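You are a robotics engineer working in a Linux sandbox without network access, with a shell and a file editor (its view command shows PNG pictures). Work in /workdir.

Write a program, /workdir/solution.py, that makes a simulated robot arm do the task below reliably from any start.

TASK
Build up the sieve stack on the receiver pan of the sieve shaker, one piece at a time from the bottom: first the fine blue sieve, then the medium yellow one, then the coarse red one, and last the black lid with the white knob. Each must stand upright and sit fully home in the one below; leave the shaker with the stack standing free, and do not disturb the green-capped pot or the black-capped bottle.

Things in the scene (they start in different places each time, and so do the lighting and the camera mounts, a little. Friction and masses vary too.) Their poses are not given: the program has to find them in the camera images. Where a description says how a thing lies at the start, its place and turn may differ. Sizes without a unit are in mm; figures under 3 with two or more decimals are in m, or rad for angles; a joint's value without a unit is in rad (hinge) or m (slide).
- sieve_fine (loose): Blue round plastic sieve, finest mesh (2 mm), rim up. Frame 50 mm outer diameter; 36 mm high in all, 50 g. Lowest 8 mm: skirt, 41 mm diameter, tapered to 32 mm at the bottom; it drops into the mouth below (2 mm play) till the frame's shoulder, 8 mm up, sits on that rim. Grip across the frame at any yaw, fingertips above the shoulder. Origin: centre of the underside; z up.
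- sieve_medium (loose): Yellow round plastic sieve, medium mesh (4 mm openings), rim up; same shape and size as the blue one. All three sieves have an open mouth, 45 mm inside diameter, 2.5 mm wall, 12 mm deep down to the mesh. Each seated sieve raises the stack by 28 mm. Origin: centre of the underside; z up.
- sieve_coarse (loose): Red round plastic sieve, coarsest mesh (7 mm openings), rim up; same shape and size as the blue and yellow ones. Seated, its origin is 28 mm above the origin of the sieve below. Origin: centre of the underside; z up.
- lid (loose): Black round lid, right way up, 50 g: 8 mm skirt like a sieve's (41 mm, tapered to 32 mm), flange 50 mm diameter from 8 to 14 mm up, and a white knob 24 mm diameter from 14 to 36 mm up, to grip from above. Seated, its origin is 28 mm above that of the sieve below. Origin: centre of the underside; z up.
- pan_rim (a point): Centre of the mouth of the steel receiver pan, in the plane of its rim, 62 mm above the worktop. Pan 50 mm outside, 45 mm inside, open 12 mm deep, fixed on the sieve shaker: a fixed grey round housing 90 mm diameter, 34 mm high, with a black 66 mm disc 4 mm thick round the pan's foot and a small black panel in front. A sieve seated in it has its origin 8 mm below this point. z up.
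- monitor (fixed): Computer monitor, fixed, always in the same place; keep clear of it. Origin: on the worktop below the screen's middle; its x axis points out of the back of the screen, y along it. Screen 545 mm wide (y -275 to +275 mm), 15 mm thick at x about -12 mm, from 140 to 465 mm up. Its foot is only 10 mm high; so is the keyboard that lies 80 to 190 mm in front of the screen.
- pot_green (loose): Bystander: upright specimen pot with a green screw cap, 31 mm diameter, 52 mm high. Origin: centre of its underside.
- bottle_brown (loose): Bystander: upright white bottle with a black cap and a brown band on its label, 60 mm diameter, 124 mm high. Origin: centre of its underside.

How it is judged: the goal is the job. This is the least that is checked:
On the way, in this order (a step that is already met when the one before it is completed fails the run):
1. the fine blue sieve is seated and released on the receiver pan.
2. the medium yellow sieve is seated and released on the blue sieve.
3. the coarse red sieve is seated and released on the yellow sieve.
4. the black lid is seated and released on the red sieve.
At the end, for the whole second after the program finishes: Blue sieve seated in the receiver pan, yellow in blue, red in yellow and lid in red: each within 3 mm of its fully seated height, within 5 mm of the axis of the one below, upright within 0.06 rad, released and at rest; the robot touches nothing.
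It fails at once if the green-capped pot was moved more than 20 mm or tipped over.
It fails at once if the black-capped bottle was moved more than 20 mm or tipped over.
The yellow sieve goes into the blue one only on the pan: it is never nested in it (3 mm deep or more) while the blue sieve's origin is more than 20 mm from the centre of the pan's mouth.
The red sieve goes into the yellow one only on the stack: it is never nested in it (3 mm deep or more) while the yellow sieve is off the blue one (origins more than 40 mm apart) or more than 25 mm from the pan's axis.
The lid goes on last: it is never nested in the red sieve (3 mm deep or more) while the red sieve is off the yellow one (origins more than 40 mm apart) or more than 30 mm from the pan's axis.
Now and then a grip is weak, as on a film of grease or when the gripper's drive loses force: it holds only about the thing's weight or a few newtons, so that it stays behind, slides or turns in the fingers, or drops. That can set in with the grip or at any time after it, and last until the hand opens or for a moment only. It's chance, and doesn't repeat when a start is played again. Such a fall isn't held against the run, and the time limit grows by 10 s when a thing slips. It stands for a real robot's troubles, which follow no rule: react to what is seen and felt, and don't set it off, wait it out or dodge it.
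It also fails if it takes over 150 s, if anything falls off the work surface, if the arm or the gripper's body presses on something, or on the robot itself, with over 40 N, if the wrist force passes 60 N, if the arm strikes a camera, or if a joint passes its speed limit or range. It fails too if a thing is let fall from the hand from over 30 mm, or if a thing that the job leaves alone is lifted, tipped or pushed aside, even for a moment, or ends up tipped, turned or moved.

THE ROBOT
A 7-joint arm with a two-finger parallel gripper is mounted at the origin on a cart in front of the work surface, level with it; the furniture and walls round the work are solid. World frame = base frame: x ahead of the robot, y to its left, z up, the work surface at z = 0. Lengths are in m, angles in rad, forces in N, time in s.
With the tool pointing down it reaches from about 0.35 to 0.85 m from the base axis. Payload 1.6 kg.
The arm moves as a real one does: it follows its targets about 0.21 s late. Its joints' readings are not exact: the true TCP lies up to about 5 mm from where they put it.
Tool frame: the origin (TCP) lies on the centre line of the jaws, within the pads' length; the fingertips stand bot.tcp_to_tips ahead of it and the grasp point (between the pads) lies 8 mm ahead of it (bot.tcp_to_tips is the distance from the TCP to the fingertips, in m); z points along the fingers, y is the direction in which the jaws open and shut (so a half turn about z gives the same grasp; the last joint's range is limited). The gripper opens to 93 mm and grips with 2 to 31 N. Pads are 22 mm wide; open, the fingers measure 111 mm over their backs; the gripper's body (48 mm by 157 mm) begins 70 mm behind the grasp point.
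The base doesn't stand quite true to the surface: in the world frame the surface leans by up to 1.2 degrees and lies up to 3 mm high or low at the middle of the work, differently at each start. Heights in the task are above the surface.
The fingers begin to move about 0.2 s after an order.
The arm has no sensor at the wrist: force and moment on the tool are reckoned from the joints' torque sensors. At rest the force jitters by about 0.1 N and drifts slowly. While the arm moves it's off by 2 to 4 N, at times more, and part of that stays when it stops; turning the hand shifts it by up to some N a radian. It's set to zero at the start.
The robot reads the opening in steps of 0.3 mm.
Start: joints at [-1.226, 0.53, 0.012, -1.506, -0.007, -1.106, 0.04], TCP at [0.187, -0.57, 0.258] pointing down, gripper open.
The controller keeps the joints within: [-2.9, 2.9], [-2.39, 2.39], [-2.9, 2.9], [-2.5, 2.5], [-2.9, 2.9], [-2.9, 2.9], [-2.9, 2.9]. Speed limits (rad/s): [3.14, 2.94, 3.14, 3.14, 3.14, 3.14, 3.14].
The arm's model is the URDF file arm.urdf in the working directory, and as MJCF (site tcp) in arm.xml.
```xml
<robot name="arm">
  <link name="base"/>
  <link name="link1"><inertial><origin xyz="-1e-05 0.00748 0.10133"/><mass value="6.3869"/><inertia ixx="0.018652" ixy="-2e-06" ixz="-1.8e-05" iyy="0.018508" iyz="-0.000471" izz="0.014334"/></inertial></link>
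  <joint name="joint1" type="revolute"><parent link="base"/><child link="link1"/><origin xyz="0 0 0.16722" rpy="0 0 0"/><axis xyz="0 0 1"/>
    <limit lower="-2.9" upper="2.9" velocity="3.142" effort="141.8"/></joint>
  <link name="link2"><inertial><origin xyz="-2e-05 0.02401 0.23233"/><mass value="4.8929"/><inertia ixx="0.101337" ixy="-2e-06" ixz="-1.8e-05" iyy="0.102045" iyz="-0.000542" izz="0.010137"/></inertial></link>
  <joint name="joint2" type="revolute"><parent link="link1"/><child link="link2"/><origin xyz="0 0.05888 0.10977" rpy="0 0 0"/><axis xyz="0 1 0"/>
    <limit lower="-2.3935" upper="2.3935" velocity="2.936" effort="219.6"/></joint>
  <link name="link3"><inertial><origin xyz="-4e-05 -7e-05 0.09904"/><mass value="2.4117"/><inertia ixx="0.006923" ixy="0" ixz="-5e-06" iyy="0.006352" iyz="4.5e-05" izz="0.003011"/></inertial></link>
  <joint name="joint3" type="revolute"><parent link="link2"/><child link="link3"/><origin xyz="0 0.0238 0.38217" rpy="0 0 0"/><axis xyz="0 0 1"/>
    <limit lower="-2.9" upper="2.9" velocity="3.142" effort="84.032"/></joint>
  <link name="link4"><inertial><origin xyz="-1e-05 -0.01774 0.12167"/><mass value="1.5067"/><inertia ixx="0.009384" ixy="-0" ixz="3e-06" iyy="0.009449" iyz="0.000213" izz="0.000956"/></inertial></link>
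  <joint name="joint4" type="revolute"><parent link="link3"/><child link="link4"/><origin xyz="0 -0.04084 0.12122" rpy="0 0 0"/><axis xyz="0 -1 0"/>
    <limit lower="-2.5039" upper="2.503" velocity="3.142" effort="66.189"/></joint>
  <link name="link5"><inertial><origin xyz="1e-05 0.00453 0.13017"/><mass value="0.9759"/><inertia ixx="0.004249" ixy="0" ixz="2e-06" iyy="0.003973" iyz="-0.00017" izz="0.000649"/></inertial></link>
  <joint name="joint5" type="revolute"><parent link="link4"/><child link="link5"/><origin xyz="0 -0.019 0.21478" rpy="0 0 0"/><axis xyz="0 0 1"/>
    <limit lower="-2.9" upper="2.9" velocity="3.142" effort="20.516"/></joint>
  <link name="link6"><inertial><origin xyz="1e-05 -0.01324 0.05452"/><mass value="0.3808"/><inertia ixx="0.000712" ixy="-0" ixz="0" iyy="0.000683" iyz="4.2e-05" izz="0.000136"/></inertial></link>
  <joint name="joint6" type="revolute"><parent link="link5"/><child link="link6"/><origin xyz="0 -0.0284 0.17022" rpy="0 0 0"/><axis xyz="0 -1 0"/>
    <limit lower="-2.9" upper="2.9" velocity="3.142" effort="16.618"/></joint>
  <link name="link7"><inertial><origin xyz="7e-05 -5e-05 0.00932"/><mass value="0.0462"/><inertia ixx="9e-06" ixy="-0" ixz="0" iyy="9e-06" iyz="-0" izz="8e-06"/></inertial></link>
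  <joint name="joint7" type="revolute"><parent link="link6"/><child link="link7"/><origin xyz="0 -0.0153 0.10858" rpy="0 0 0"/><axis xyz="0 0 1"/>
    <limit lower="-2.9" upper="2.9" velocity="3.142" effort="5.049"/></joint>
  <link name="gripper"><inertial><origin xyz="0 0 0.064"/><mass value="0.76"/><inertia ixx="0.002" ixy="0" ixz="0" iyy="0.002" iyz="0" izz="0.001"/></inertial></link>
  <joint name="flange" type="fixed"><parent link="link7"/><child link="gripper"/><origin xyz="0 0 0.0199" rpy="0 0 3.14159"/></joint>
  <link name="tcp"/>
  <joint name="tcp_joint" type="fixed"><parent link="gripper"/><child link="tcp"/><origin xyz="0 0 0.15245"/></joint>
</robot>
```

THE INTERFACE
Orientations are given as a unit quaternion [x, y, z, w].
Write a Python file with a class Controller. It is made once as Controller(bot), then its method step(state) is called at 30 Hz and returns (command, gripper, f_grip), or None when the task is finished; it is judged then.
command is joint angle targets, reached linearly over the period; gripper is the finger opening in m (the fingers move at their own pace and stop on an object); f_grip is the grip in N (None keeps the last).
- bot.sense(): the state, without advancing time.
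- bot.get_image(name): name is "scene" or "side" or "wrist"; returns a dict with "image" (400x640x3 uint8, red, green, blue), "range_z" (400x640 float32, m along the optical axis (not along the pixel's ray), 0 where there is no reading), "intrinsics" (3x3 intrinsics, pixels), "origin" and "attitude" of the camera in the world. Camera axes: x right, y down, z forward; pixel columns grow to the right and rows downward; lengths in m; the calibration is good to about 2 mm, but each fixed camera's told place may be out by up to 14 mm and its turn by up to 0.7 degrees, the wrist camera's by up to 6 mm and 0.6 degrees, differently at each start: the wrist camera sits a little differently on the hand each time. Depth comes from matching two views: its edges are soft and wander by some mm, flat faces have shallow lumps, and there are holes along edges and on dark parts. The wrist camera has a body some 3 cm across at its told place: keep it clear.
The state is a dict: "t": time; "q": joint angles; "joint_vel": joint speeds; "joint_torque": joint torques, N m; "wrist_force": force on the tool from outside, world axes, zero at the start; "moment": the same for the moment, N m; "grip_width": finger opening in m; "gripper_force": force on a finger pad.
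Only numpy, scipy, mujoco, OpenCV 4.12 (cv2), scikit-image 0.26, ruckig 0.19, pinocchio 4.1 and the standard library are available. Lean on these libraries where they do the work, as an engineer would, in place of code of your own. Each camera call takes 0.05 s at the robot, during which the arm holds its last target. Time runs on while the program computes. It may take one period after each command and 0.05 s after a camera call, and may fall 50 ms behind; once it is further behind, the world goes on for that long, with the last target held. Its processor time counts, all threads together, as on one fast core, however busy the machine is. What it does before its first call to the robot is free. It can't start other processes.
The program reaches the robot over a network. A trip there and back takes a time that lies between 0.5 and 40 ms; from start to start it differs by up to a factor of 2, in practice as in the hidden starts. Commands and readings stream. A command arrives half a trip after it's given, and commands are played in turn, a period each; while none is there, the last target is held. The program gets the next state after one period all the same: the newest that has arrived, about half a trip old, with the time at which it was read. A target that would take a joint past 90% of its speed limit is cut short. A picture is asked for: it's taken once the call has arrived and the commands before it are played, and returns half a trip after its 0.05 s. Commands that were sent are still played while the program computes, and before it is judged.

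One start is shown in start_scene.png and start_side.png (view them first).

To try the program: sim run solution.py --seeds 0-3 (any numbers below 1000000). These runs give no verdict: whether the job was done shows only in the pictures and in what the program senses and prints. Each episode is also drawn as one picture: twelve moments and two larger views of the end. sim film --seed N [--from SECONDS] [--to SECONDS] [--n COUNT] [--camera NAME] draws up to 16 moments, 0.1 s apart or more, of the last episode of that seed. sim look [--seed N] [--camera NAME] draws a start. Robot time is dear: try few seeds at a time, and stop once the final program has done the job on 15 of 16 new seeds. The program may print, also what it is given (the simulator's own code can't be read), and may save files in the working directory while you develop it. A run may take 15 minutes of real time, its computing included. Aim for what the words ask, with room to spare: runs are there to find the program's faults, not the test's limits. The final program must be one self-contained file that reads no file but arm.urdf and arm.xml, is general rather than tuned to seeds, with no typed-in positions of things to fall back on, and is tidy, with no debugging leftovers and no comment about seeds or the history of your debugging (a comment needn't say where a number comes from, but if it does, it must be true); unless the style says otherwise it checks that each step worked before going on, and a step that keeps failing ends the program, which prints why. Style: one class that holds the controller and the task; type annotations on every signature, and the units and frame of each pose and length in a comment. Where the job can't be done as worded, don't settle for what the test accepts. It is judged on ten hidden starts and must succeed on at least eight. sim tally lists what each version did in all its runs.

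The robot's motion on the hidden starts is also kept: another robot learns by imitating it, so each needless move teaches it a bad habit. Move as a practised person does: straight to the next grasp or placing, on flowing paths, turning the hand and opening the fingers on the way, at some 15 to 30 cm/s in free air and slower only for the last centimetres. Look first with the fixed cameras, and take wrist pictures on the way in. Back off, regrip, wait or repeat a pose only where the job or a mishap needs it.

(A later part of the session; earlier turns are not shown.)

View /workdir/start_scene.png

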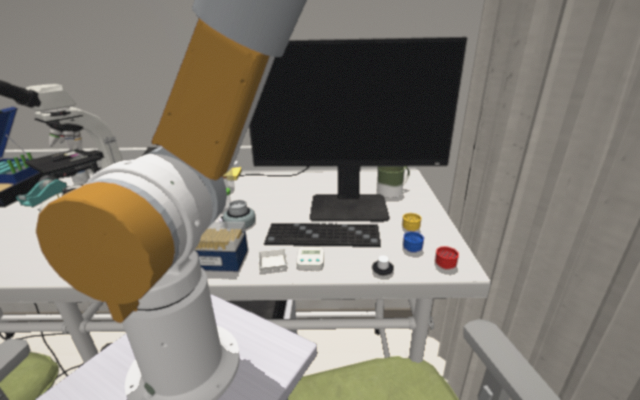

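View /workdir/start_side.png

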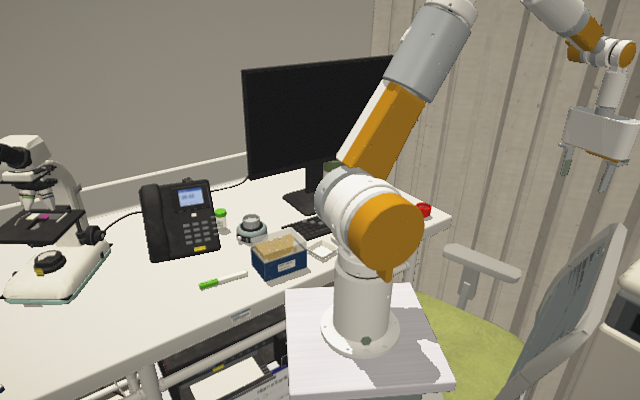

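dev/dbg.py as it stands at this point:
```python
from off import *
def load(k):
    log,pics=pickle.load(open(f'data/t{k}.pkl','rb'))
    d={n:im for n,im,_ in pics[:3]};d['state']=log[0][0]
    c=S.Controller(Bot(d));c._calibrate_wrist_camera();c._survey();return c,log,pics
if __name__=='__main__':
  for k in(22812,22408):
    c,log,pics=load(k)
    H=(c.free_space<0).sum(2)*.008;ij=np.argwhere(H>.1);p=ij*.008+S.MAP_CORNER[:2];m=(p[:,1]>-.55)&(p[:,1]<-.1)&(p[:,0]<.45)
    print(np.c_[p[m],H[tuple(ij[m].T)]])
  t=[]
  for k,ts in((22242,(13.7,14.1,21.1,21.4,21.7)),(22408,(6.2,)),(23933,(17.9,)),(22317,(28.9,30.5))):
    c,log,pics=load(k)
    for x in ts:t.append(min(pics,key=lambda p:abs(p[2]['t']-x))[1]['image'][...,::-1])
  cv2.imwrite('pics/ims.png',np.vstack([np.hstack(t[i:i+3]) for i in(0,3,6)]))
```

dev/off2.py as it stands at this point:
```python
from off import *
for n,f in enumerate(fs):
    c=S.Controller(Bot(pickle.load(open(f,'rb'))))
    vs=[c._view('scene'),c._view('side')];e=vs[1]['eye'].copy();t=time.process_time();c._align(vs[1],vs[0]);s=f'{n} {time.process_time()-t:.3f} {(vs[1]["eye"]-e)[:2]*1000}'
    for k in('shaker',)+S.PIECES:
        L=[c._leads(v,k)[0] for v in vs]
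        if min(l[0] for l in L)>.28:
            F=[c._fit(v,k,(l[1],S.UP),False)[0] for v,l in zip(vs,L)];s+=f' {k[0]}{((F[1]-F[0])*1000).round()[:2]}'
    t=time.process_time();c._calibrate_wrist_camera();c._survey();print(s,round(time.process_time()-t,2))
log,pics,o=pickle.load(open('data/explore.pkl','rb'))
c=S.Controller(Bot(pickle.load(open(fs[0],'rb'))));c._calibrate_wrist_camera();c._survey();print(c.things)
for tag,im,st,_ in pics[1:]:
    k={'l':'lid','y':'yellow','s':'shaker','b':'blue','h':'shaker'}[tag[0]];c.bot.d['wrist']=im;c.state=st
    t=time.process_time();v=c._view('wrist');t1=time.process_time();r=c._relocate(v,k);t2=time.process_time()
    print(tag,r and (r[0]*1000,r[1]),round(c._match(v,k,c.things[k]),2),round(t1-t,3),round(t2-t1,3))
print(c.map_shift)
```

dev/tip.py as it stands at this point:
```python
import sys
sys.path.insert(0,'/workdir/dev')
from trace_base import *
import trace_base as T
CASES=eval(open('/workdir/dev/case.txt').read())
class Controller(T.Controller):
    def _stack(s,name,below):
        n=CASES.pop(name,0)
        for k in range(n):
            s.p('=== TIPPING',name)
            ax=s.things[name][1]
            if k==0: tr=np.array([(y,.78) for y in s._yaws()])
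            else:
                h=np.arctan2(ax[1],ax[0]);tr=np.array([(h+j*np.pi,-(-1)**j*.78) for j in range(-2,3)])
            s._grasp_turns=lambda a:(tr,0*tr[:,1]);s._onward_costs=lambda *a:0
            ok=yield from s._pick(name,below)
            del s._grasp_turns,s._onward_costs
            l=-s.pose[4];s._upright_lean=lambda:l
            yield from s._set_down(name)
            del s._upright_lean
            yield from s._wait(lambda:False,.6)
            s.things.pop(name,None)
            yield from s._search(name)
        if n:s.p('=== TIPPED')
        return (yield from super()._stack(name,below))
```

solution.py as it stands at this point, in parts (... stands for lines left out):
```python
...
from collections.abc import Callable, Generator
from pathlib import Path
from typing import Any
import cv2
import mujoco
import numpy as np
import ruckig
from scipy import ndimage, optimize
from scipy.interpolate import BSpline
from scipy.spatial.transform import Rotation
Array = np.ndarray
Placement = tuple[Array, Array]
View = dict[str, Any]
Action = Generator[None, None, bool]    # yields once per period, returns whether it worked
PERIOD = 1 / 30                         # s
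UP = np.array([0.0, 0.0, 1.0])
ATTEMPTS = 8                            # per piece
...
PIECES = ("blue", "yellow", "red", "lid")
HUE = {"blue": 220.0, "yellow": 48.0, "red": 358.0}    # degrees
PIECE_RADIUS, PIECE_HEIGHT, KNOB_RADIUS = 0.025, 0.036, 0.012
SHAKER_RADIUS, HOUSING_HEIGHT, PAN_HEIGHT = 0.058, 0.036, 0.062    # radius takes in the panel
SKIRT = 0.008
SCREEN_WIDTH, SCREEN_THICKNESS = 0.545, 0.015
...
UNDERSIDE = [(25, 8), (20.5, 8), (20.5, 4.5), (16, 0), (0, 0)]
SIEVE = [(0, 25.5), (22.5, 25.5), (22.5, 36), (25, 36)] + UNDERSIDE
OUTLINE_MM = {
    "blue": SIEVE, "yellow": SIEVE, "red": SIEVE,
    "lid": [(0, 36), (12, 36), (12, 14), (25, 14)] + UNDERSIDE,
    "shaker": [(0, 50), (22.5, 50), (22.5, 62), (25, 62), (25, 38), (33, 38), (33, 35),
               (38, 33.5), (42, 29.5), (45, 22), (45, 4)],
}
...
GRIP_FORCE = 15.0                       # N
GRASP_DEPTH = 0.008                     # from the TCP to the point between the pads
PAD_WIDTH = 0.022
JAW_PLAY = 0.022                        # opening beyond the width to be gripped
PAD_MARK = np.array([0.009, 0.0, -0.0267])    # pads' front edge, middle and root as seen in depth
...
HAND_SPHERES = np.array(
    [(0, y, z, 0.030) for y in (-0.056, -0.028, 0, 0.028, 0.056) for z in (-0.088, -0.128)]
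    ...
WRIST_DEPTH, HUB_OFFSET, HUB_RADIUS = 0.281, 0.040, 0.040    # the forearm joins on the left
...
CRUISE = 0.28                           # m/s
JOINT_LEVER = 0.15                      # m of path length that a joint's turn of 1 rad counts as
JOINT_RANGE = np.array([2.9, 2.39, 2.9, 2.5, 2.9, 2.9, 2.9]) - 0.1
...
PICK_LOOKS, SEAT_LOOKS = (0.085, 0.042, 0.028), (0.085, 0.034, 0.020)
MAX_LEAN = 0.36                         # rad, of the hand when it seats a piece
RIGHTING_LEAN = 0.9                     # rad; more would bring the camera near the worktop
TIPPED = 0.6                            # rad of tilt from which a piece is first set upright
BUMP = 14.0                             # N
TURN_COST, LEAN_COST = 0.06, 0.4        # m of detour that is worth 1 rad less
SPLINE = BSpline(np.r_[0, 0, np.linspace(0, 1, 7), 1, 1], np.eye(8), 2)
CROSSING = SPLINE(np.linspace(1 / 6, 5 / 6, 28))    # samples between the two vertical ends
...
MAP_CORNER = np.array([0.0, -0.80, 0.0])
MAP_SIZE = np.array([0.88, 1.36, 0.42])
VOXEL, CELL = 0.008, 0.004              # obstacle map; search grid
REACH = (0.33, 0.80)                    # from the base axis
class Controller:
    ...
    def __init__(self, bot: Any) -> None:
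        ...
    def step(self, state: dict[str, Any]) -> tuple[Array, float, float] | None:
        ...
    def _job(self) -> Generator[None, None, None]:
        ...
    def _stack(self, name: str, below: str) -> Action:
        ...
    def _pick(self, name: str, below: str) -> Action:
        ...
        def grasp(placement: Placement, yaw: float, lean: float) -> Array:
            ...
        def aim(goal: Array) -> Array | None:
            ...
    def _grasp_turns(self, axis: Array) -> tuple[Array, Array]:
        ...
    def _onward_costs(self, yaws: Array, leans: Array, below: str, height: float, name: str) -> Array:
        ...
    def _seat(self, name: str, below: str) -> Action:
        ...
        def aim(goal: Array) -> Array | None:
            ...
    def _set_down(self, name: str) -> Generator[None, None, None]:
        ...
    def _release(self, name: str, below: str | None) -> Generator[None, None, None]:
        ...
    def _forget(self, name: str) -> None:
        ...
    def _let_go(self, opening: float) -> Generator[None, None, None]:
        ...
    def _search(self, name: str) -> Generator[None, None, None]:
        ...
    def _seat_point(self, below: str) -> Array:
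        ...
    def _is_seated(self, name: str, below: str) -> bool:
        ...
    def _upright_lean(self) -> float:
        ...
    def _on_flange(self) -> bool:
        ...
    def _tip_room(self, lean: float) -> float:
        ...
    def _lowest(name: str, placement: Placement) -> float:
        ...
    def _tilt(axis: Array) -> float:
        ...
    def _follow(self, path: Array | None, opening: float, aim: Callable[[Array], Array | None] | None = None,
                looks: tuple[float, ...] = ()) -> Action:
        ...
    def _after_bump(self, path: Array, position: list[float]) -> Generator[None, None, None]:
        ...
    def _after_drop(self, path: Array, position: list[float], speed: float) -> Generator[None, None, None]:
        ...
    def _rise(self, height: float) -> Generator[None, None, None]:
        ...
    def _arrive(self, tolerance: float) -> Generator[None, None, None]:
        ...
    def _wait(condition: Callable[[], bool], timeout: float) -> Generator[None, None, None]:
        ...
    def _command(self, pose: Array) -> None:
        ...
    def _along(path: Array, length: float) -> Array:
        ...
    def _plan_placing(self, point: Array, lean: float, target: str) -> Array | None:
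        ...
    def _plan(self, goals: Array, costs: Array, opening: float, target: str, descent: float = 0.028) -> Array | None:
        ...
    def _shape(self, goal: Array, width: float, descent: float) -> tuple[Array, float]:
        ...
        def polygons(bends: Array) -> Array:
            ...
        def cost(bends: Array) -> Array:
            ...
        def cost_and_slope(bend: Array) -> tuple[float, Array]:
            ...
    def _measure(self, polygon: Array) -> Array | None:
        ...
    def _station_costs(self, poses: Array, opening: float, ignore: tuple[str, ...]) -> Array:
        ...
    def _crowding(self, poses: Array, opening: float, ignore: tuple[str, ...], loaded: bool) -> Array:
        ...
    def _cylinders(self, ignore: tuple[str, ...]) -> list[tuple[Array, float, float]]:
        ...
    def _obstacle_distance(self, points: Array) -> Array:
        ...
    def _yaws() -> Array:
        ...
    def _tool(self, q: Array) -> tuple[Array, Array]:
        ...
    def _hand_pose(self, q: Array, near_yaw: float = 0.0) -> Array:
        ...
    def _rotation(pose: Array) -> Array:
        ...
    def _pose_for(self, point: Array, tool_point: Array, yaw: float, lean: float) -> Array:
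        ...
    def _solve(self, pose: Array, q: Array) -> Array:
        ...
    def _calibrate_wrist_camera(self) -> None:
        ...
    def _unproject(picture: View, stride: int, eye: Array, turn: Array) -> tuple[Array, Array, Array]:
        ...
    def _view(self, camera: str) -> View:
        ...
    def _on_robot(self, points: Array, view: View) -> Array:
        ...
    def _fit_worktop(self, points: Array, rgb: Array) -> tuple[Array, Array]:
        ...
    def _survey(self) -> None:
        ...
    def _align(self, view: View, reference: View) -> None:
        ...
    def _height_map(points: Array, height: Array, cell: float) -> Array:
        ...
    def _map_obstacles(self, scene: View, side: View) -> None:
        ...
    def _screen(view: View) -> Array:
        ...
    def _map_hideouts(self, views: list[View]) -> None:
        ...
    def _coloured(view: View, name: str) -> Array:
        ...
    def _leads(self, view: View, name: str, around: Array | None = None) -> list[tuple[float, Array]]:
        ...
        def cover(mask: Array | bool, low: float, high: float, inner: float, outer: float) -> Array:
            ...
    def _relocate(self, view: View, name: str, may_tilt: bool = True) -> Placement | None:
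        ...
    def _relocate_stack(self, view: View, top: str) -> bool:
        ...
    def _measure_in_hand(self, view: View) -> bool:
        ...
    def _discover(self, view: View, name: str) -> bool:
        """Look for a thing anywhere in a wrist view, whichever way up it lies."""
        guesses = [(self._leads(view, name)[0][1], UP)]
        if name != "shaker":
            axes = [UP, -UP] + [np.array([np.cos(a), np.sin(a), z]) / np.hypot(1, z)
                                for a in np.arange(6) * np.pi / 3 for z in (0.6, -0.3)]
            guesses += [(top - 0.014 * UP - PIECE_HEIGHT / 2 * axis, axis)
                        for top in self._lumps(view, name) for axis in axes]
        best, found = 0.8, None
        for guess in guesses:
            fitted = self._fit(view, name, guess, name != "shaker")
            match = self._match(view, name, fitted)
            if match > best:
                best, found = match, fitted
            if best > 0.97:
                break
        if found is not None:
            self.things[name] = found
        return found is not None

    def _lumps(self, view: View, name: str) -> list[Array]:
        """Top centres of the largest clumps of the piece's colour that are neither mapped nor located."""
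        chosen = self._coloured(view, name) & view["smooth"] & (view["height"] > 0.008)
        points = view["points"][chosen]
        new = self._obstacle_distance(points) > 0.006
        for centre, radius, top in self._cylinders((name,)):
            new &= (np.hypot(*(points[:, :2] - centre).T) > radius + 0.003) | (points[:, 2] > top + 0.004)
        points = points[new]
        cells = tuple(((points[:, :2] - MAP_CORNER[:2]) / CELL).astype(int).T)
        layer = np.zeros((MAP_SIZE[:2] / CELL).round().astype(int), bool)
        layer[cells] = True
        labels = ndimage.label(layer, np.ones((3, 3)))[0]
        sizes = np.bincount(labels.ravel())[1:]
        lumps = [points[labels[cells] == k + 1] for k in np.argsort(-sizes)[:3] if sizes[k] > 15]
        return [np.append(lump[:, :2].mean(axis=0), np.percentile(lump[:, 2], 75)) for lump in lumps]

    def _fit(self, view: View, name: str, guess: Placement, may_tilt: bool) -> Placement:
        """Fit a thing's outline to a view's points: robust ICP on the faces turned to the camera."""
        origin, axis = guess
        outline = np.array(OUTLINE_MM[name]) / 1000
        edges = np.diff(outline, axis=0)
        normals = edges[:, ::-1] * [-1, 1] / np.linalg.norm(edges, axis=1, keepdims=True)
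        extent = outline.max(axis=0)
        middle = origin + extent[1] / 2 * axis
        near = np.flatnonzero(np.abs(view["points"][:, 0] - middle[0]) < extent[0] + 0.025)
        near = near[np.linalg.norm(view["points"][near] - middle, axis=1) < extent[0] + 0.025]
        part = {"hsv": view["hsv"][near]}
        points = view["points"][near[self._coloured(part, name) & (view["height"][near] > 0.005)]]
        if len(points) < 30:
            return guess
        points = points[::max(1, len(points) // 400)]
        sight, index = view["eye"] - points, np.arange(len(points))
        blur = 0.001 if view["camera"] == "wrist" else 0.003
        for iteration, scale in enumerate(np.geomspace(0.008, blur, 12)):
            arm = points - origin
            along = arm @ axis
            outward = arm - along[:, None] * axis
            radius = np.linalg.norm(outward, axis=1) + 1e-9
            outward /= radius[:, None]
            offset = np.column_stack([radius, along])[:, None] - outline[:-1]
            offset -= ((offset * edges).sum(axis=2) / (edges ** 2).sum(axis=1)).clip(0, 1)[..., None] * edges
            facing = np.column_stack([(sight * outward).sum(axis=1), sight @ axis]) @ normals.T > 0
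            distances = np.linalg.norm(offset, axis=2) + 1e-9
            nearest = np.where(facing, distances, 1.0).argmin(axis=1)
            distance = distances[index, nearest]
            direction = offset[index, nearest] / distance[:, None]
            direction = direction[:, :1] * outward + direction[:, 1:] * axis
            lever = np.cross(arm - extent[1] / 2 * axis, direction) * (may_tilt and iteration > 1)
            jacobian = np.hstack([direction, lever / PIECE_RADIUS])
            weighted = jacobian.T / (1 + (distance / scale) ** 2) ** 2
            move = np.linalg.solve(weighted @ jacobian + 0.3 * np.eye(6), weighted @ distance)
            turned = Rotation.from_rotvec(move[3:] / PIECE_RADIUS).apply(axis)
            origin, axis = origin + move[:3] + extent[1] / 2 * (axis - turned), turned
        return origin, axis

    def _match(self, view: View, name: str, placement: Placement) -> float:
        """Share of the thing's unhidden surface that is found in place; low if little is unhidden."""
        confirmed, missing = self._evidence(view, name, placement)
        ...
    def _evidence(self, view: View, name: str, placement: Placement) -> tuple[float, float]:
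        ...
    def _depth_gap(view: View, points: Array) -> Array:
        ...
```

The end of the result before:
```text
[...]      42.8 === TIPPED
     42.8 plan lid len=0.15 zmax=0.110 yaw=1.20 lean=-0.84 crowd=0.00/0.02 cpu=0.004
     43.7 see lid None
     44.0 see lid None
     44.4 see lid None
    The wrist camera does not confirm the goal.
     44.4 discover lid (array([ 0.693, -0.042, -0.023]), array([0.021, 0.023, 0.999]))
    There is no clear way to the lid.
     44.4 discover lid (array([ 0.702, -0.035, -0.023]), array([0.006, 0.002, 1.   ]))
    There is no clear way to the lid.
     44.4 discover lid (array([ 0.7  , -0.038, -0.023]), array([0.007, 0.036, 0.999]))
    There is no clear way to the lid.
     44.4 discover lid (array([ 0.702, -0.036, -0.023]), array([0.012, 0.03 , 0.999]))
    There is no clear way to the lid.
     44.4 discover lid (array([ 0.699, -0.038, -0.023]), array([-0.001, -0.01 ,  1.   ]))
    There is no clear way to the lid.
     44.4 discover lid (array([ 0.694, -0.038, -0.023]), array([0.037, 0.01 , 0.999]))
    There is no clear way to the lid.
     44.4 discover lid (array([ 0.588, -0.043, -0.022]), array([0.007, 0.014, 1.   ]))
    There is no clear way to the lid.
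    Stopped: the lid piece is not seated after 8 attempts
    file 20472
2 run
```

```bash
cd /workdir; cat > dev/dbg3.py <<'E'
from dbg import *
for f in glob.glob('data/t*.pkl'):
    try:log,_=pickle.load(open(f,'rb'))
    except Exception as e:continue
    w=[round(l[0]['t'],2) for l in log if l[3] and l[0]['gripper_force']<8]
    if w:print(f,w[0],w[-1],len(w))
T=[]
for k,ts in((19369,(45.8,47.8)),(20472,(43.7,44.4))):
    c,log,pics=load(k);c.things.pop('lid')
    for x in ts:
        n,im,st=min([p for p in pics if p[0]=='wrist'],key=lambda p:abs(p[2]['t']-x));c.bot.d['wrist']=im;c.state=st;v=c._view('wrist');T.append(im['image'][...,::-1])
        print(k,x,v['plane'],c._lumps(v,'lid'),c._discover(v,'lid'),c.things.pop('lid',None))
cv2.imwrite('pics/ims.png',np.vstack([np.hstack(T[:2]),np.hstack(T[2:])]))
E
python dev/dbg3.py
```

View /workdir/pics/ims.png

```text
data/t20472.pkl 9.38 9.72 11
data/t22317.pkl 4.67 4.7 2
data/t22088.pkl 19.31 19.64 11
data/t22802.pkl 21.83 22.1 9
data/t21135.pkl 4.26 4.59 11
19369 45.8 [-0.013 -0.002  0.004] [array([ 0.502, -0.329,  0.04 ]), array([0.532, 0.02 , 0.009]), array([ 0.591, -0.088,  0.008])] True (array([ 0.537,  0.02 , -0.028]), array([ 0.044, -0.003,  0.999]))
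19369 47.8 [-0.024  0.002  0.012] [array([ 0.507, -0.32 ,  0.04 ]), array([ 0.464, -0.117,  0.016])] True (array([ 0.486, -0.102, -0.005]), array([-0.604, -0.688,  0.402]))
20472 43.7 [-0.005 -0.002  0.006] [array([ 0.373, -0.207,  0.045]), array([0.31 , 0.025, 0.019])] False None
20472 44.4 [-0.004 -0.002  0.005] [array([ 0.375, -0.205,  0.046]), array([0.309, 0.024, 0.018])] False None
```

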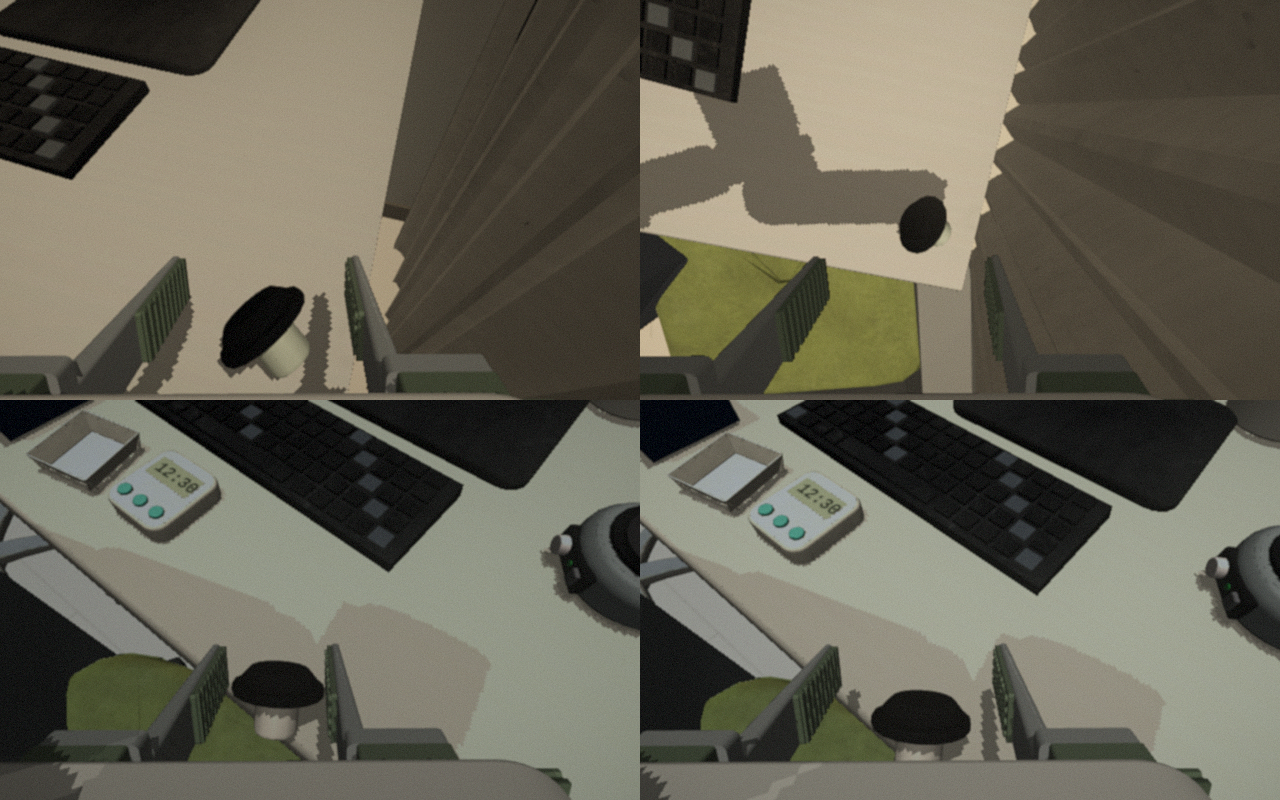

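```bash
cd /workdir; cat > dev/dbg4.py <<'E'
from dbg import *
T=[]
for k,ts in((19369,(45.8,47.8)),(20472,(43.7,44.4))):
    c,log,pics=load(k);c.things.pop('lid')
    for x in ts:
        n,im,st=min([p for p in pics if p[0]=='wrist'],key=lambda p:abs(p[2]['t']-x));c.bot.d['wrist']=im;c.state=st;v=c._view('wrist')
        top=c._lumps(v,'lid')[0];R=[]
        for z in(1,.3,-.3,-1,-3):
          for a in np.arange(8)*np.pi/4:
            ax=np.array([np.cos(a),np.sin(a),z])/np.hypot(1,z);f=c._fit(v,'lid',(top-.014*S.UP-.018*ax,ax),True);f2=c._fit(v,'lid',f,True)
            R.append((c._evidence(v,'lid',f2),c._evidence(v,'lid',f),z,f2))
        R.sort(key=lambda r:r[0][1]-r[0][0])
        for r in R[:5]:print(np.array(r[0]),np.array(r[1]),r[2],r[3])
        print()
        o,ax=R[0][3];P=v['points']-o;m=(np.linalg.norm(P,axis=1)<.045)&(v['height']>.004);P=P[m];h=P@ax;r=np.linalg.norm(P-h[:,None]*ax,axis=1)
        I=np.zeros((500,400,3),np.uint8);cv2.polylines(I,[np.int32([(a*10,450-b*10) for a,b in S.OUTLINE_MM['lid']])],False,(0,0,255))
        for a,b in zip(r,h):cv2.circle(I,(int(a*1e4),int(450-b*1e4)),0,(255,255,255))
        T.append(I)
cv2.imwrite('pics/ims.png',np.hstack(T))
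E
python dev/dbg4.py
```

View /workdir/pics/ims.png

```text
[0.796 0.   ] [0.709 0.079] -1 (array([ 0.503, -0.311,  0.026]), array([ 0.01 , -0.857, -0.515]))
[0.787 0.009] [0.594 0.094] -1 (array([ 0.503, -0.311,  0.026]), array([ 0.016, -0.858, -0.514]))
[0.683 0.098] [0.419 0.178] -1 (array([ 0.5  , -0.312,  0.027]), array([ 0.125, -0.823, -0.554]))
[0.621 0.074] [0.488 0.173] -3 (array([ 0.504, -0.313,  0.028]), array([-0.017, -0.794, -0.608]))
[0.598 0.078] [0.452 0.21 ] -3 (array([ 0.505, -0.313,  0.029]), array([-0.071, -0.787, -0.613]))

[0.668 0.044] [0.655 0.111] -1 (array([ 0.502, -0.311,  0.027]), array([ 0.009, -0.858, -0.514]))
[0.576 0.131] [0.226 0.594] -3 (array([ 0.505, -0.316,  0.033]), array([-0.07, -0.68, -0.73]))
[0.546 0.12 ] [0.518 0.171] -3 (array([ 0.505, -0.315,  0.032]), array([-0.092, -0.699, -0.709]))
[0.516 0.13 ] [0.523 0.198] -1 (array([ 0.509, -0.314,  0.029]), array([-0.245, -0.758, -0.605]))
[0.495 0.13 ] [0.445 0.147] 1 (array([ 0.494, -0.324,  0.007]), array([0.486, 0.002, 0.874]))

[0.748 0.009] [0.551 0.07 ] -1 (array([ 0.379, -0.191,  0.032]), array([-0.393, -0.765, -0.51 ]))
[0.696 0.088] [0.512 0.125] -1 (array([ 0.38 , -0.192,  0.032]), array([-0.412, -0.736, -0.537]))
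[0.598 0.117] [0.48  0.169] -3 (array([ 0.38 , -0.194,  0.035]), array([-0.414, -0.662, -0.625]))
[0.57  0.098] [0.375 0.222] -3 (array([ 0.377, -0.193,  0.035]), array([-0.324, -0.716, -0.618]))
[0.574 0.109] [0.48  0.173] -3 (array([ 0.377, -0.193,  0.035]), array([-0.333, -0.71 , -0.621]))

[0.616 0.042] [0.402 0.133] -1 (array([ 0.38 , -0.192,  0.033]), array([-0.422, -0.721, -0.549]))
[0.508 0.113] [0.456 0.21 ] -1 (array([ 0.379, -0.193,  0.035]), array([-0.369, -0.68 , -0.634]))
[0.512 0.118] [0.419 0.185] -3 (array([ 0.378, -0.193,  0.035]), array([-0.338, -0.677, -0.654]))
[0.504 0.148] [0.444 0.185] -3 (array([ 0.379, -0.194,  0.036]), array([-0.346, -0.633, -0.692]))
[0.452 0.169] [0.409 0.215] -3 (array([ 0.38 , -0.195,  0.037]), array([-0.375, -0.589, -0.716]))
```

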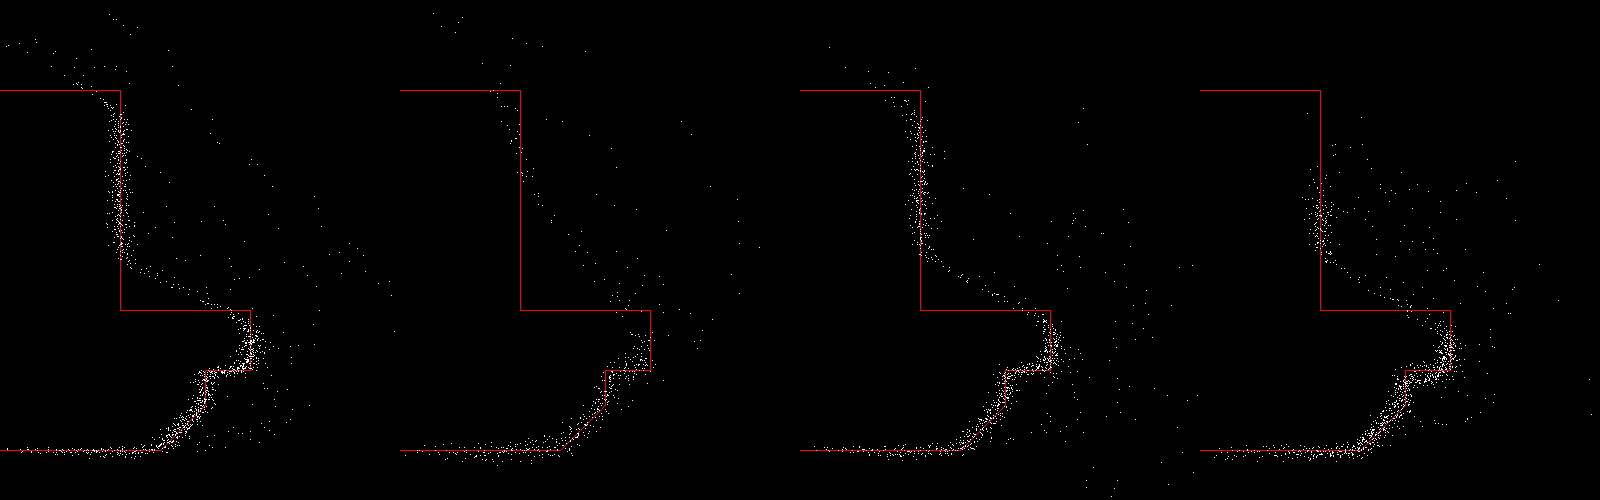

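```bash
cd /workdir; python - <<'E'
s=open('solution.py').read()
def rep(a,b):
    global s
    assert s.count(a)==1,a
    s=s.replace(a,b)
def between(a,b,new):
    global s
    i=s.index(a);j=s.index(b,i);s=s[:i]+new+s[j:]
rep('''        blur = 0.001 if view["camera"] == "wrist" else 0.003
        for iteration, scale in enumerate(np.geomspace(0.008, blur, 12)):
''','''        scale, finest = 0.008, 0.001 if view["camera"] == "wrist" else 0.003    # outlier scales, m
        for iteration in range(30):
''')
rep('''(axis - turned), turned
''','''(axis - turned), turned
            if iteration > 1 and np.abs(move).max() < 0.06 * scale:
                if scale <= finest:
                    break
                scale = max(finest, scale / 2)
''')
between("        guesses = [(self._leads(view, name)[0][1], UP)]","    def _lumps",'''        guesses = [(self._leads(view, name)[0][1], UP)]
        if name != "shaker":
            axes = [UP, -UP] + [np.array([np.cos(a), np.sin(a), z]) / np.hypot(1, z)
                                for z in (0.0, -0.6, 0.6) for a in np.arange(8) * np.pi / 4]
            guesses += [(top - 0.014 * UP - PIECE_HEIGHT / 2 * axis, axis)
                        for top in self._lumps(view, name) for axis in axes]
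        best = 0.4
        for guess in guesses:
            found = self._fit(view, name, guess, name != "shaker")
            confirmed, missing = self._evidence(view, name, found)
            sunk = view["plane"] @ [*found[0][:2], 1] - self._lowest(name, found)
            if confirmed - 3 * missing > best and missing < 0.07 and sunk < 0.006:
                best, self.things[name] = confirmed - 3 * missing, found
            if best > 0.72:
                break
        return name in self.things

''')
rep('''        new = self._obstacle_distance(points) > 0.006
''','''        new = (self._obstacle_distance(points) > 0.006) & (np.hypot(points[:, 0], points[:, 1]) > REACH[0] - 0.05)
''')
open('solution.py','w').write(s)
E
python dev/dbg3.py | tail -4;  OPENBLAS_NUM_THREADS=1 python dev/off2.py | tail -20 | cut -c1-130
```

```bash
cd /workdir; sim run dev/tip.py --seeds 1,4 > run3.txt;  grep -vE "printed|drawn|see shaker|hand True" run3.txt | cut -c1-150 | awk '/^seed|peaks/{print;p=0} /TIPPING lid/{p=1} p'
```

```text
19369 45.8 [-0.013 -0.002  0.004] [array([ 0.502, -0.329,  0.04 ]), array([0.532, 0.02 , 0.009]), array([ 0.591, -0.088,  0.008])] True (array([ 0.503, -0.311,  0.026]), array([ 0.014, -0.855, -0.518]))
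19369 47.8 [-0.024  0.002  0.012] [array([ 0.507, -0.32 ,  0.04 ]), array([ 0.464, -0.117,  0.016])] True (array([ 0.501, -0.311,  0.027]), array([ 0.026, -0.857, -0.514]))
20472 43.7 [-0.005 -0.002  0.006] [array([ 0.373, -0.207,  0.045]), array([0.31 , 0.025, 0.019])] True (array([ 0.379, -0.191,  0.032]), array([-0.393, -0.76 , -0.517]))
20472 44.4 [-0.004 -0.002  0.005] [array([ 0.375, -0.205,  0.046]), array([0.309, 0.024, 0.018])] True (array([ 0.38 , -0.191,  0.032]), array([-0.393, -0.755, -0.526]))
l_hi (array([ 523.444, -288.633,   -6.38 ]), array([ 0.002, -0.025,  1.   ])) 0.97 0.008 0.008
l_mv (array([ 522.978, -288.803,   -6.543]), array([ 0.019, -0.023,  1.   ])) 0.97 0.008 0.003
l_lo (array([ 523.455, -288.969,   -6.363]), array([ 0.013, -0.023,  1.   ])) 0.98 0.007 0.003
y_mv (array([ 402.685, -123.976,   -2.788]), array([ 0.011, -0.006,  1.   ])) 0.99 0.008 0.006
y_hi (array([ 402.79 , -124.122,   -3.944]), array([ 0.013, -0.011,  1.   ])) 1.0 0.008 0.003
y_mv (array([ 403.341, -123.415,   -4.056]), array([ 0.01 , -0.028,  1.   ])) 1.0 0.008 0.004
y_lo (array([ 403.578, -124.425,   -3.781]), array([ 0.006, -0.018,  1.   ])) 1.0 0.008 0.004
s_mv (array([ 601.236, -200.802,   -6.025]), array([ 0.008, -0.021,  1.   ])) 0.99 0.009 0.008
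s_hi (array([ 600.893, -201.321,   -4.992]), array([ 0.014, -0.017,  1.   ])) 1.0 0.008 0.003
s_mv (array([ 601.157, -201.555,   -5.004]), array([ 0.01 , -0.019,  1.   ])) 1.0 0.009 0.003
s_lo (array([ 601.206, -201.885,   -4.989]), array([ 0.01, -0.02,  1.  ])) 1.0 0.009 0.004
b_mv (array([ 446.185, -231.304,   -5.351]), array([ 0.008, -0.017,  1.   ])) 1.0 0.008 0.007
b_hi (array([ 447.044, -231.383,   -5.727]), array([ 0.015, -0.012,  1.   ])) 1.0 0.008 0.003
b_mv (array([ 447.39 , -231.152,   -5.747]), array([ 0.008, -0.023,  1.   ])) 1.0 0.008 0.003
b_lo (array([ 447.411, -231.385,   -5.629]), array([ 0.008, -0.024,  1.   ])) 1.0 0.007 0.003
b_at (array([ 447.986, -231.796,   -5.622]), array([ 0.   , -0.017,  1.   ])) 1.0 0.008 0.003
b_grip (array([ 440.234, -227.077,   -5.466]), array([ 0.004, -0.023,  1.   ])) 1.0 0.008 0.003
hold_hi (array([ 601.173, -201.407,   -5.088]), array([ 0.016, -0.019,  1.   ])) 0.99 0.01 0.005
hold_lo (array([ 601.236, -201.62 ,   -4.991]), array([ 0.003, -0.014,  1.   ])) 1.0 0.009 0.004
[ 0.009 -0.004  0.004]
```

```text
seed 1: ran (49.83 s, 2.92 s of it while the program computed)
  peaks (forces smoothed over 0.04 s; joint_speed as a share of its limit): {'wrist_N': 3.81, 'joint_speed': 0.63}
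     36.0 === TIPPING lid
     36.0 plan lid len=0.69 zmax=0.199 yaw=-2.25 lean=0.78 crowd=0.00/0.00 cpu=0.004
     38.6 see lid [ 0.524 -0.306  0.001] d=[3.9 0.7 1.7] tilt=0.019 m=0.96
    Setting the lid piece down to grip it again.
     40.0 plan lid len=0.62 zmax=0.089 yaw=0.75 lean=-0.78 crowd=0.00/0.00 cpu=0.127
     43.9 see lid [ 0.521 -0.308  0.024] d=[-2.6 -2.6 -2.5] tilt=1.688 m=0.99
     44.6 discover lid (array([ 0.52 , -0.309,  0.025]), array([-0.679, -0.713, -0.178]))
     44.6 === TIPPED
     44.6 plan lid len=0.15 zmax=0.104 yaw=0.81 lean=-0.87 crowd=0.00/0.01 cpu=0.004
     45.2 see lid None
     45.5 see lid None
     46.0 see lid None
    The wrist camera does not confirm the goal.
     46.0 discover lid (array([ 0.496, -0.313,  0.026]), array([ 0.238, -0.821, -0.518]))
    There is no clear way to the lid.
     46.0 discover lid (array([ 0.496, -0.313,  0.027]), array([ 0.239, -0.818, -0.523]))
    There is no clear way to the lid.
     46.0 discover lid (array([ 0.496, -0.314,  0.027]), array([ 0.254, -0.809, -0.53 ]))
    There is no clear way to the lid.
     46.0 discover lid (array([ 0.496, -0.313,  0.026]), array([ 0.224, -0.82 , -0.526]))
    There is no clear way to the lid.
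     46.0 discover lid (array([ 0.496, -0.313,  0.026]), array([ 0.237, -0.818, -0.524]))
    There is no clear way to the lid.
     46.0 discover lid (array([ 0.496, -0.313,  0.026]), array([ 0.229, -0.825, -0.517]))
    There is no clear way to the lid.
     46.0 discover lid (array([ 0.496, -0.313,  0.026]), array([ 0.24 , -0.821, -0.518]))
    There is no clear way to the lid.
    Stopped: the lid piece is not seated after 8 attempts
    file 19369
seed 4: ran (29.85 s, 1.74 s of it while the program computed)
  peaks (forces smoothed over 0.04 s; joint_speed as a share of its limit): {'wrist_N': 3.17, 'joint_speed': 0.64}
```

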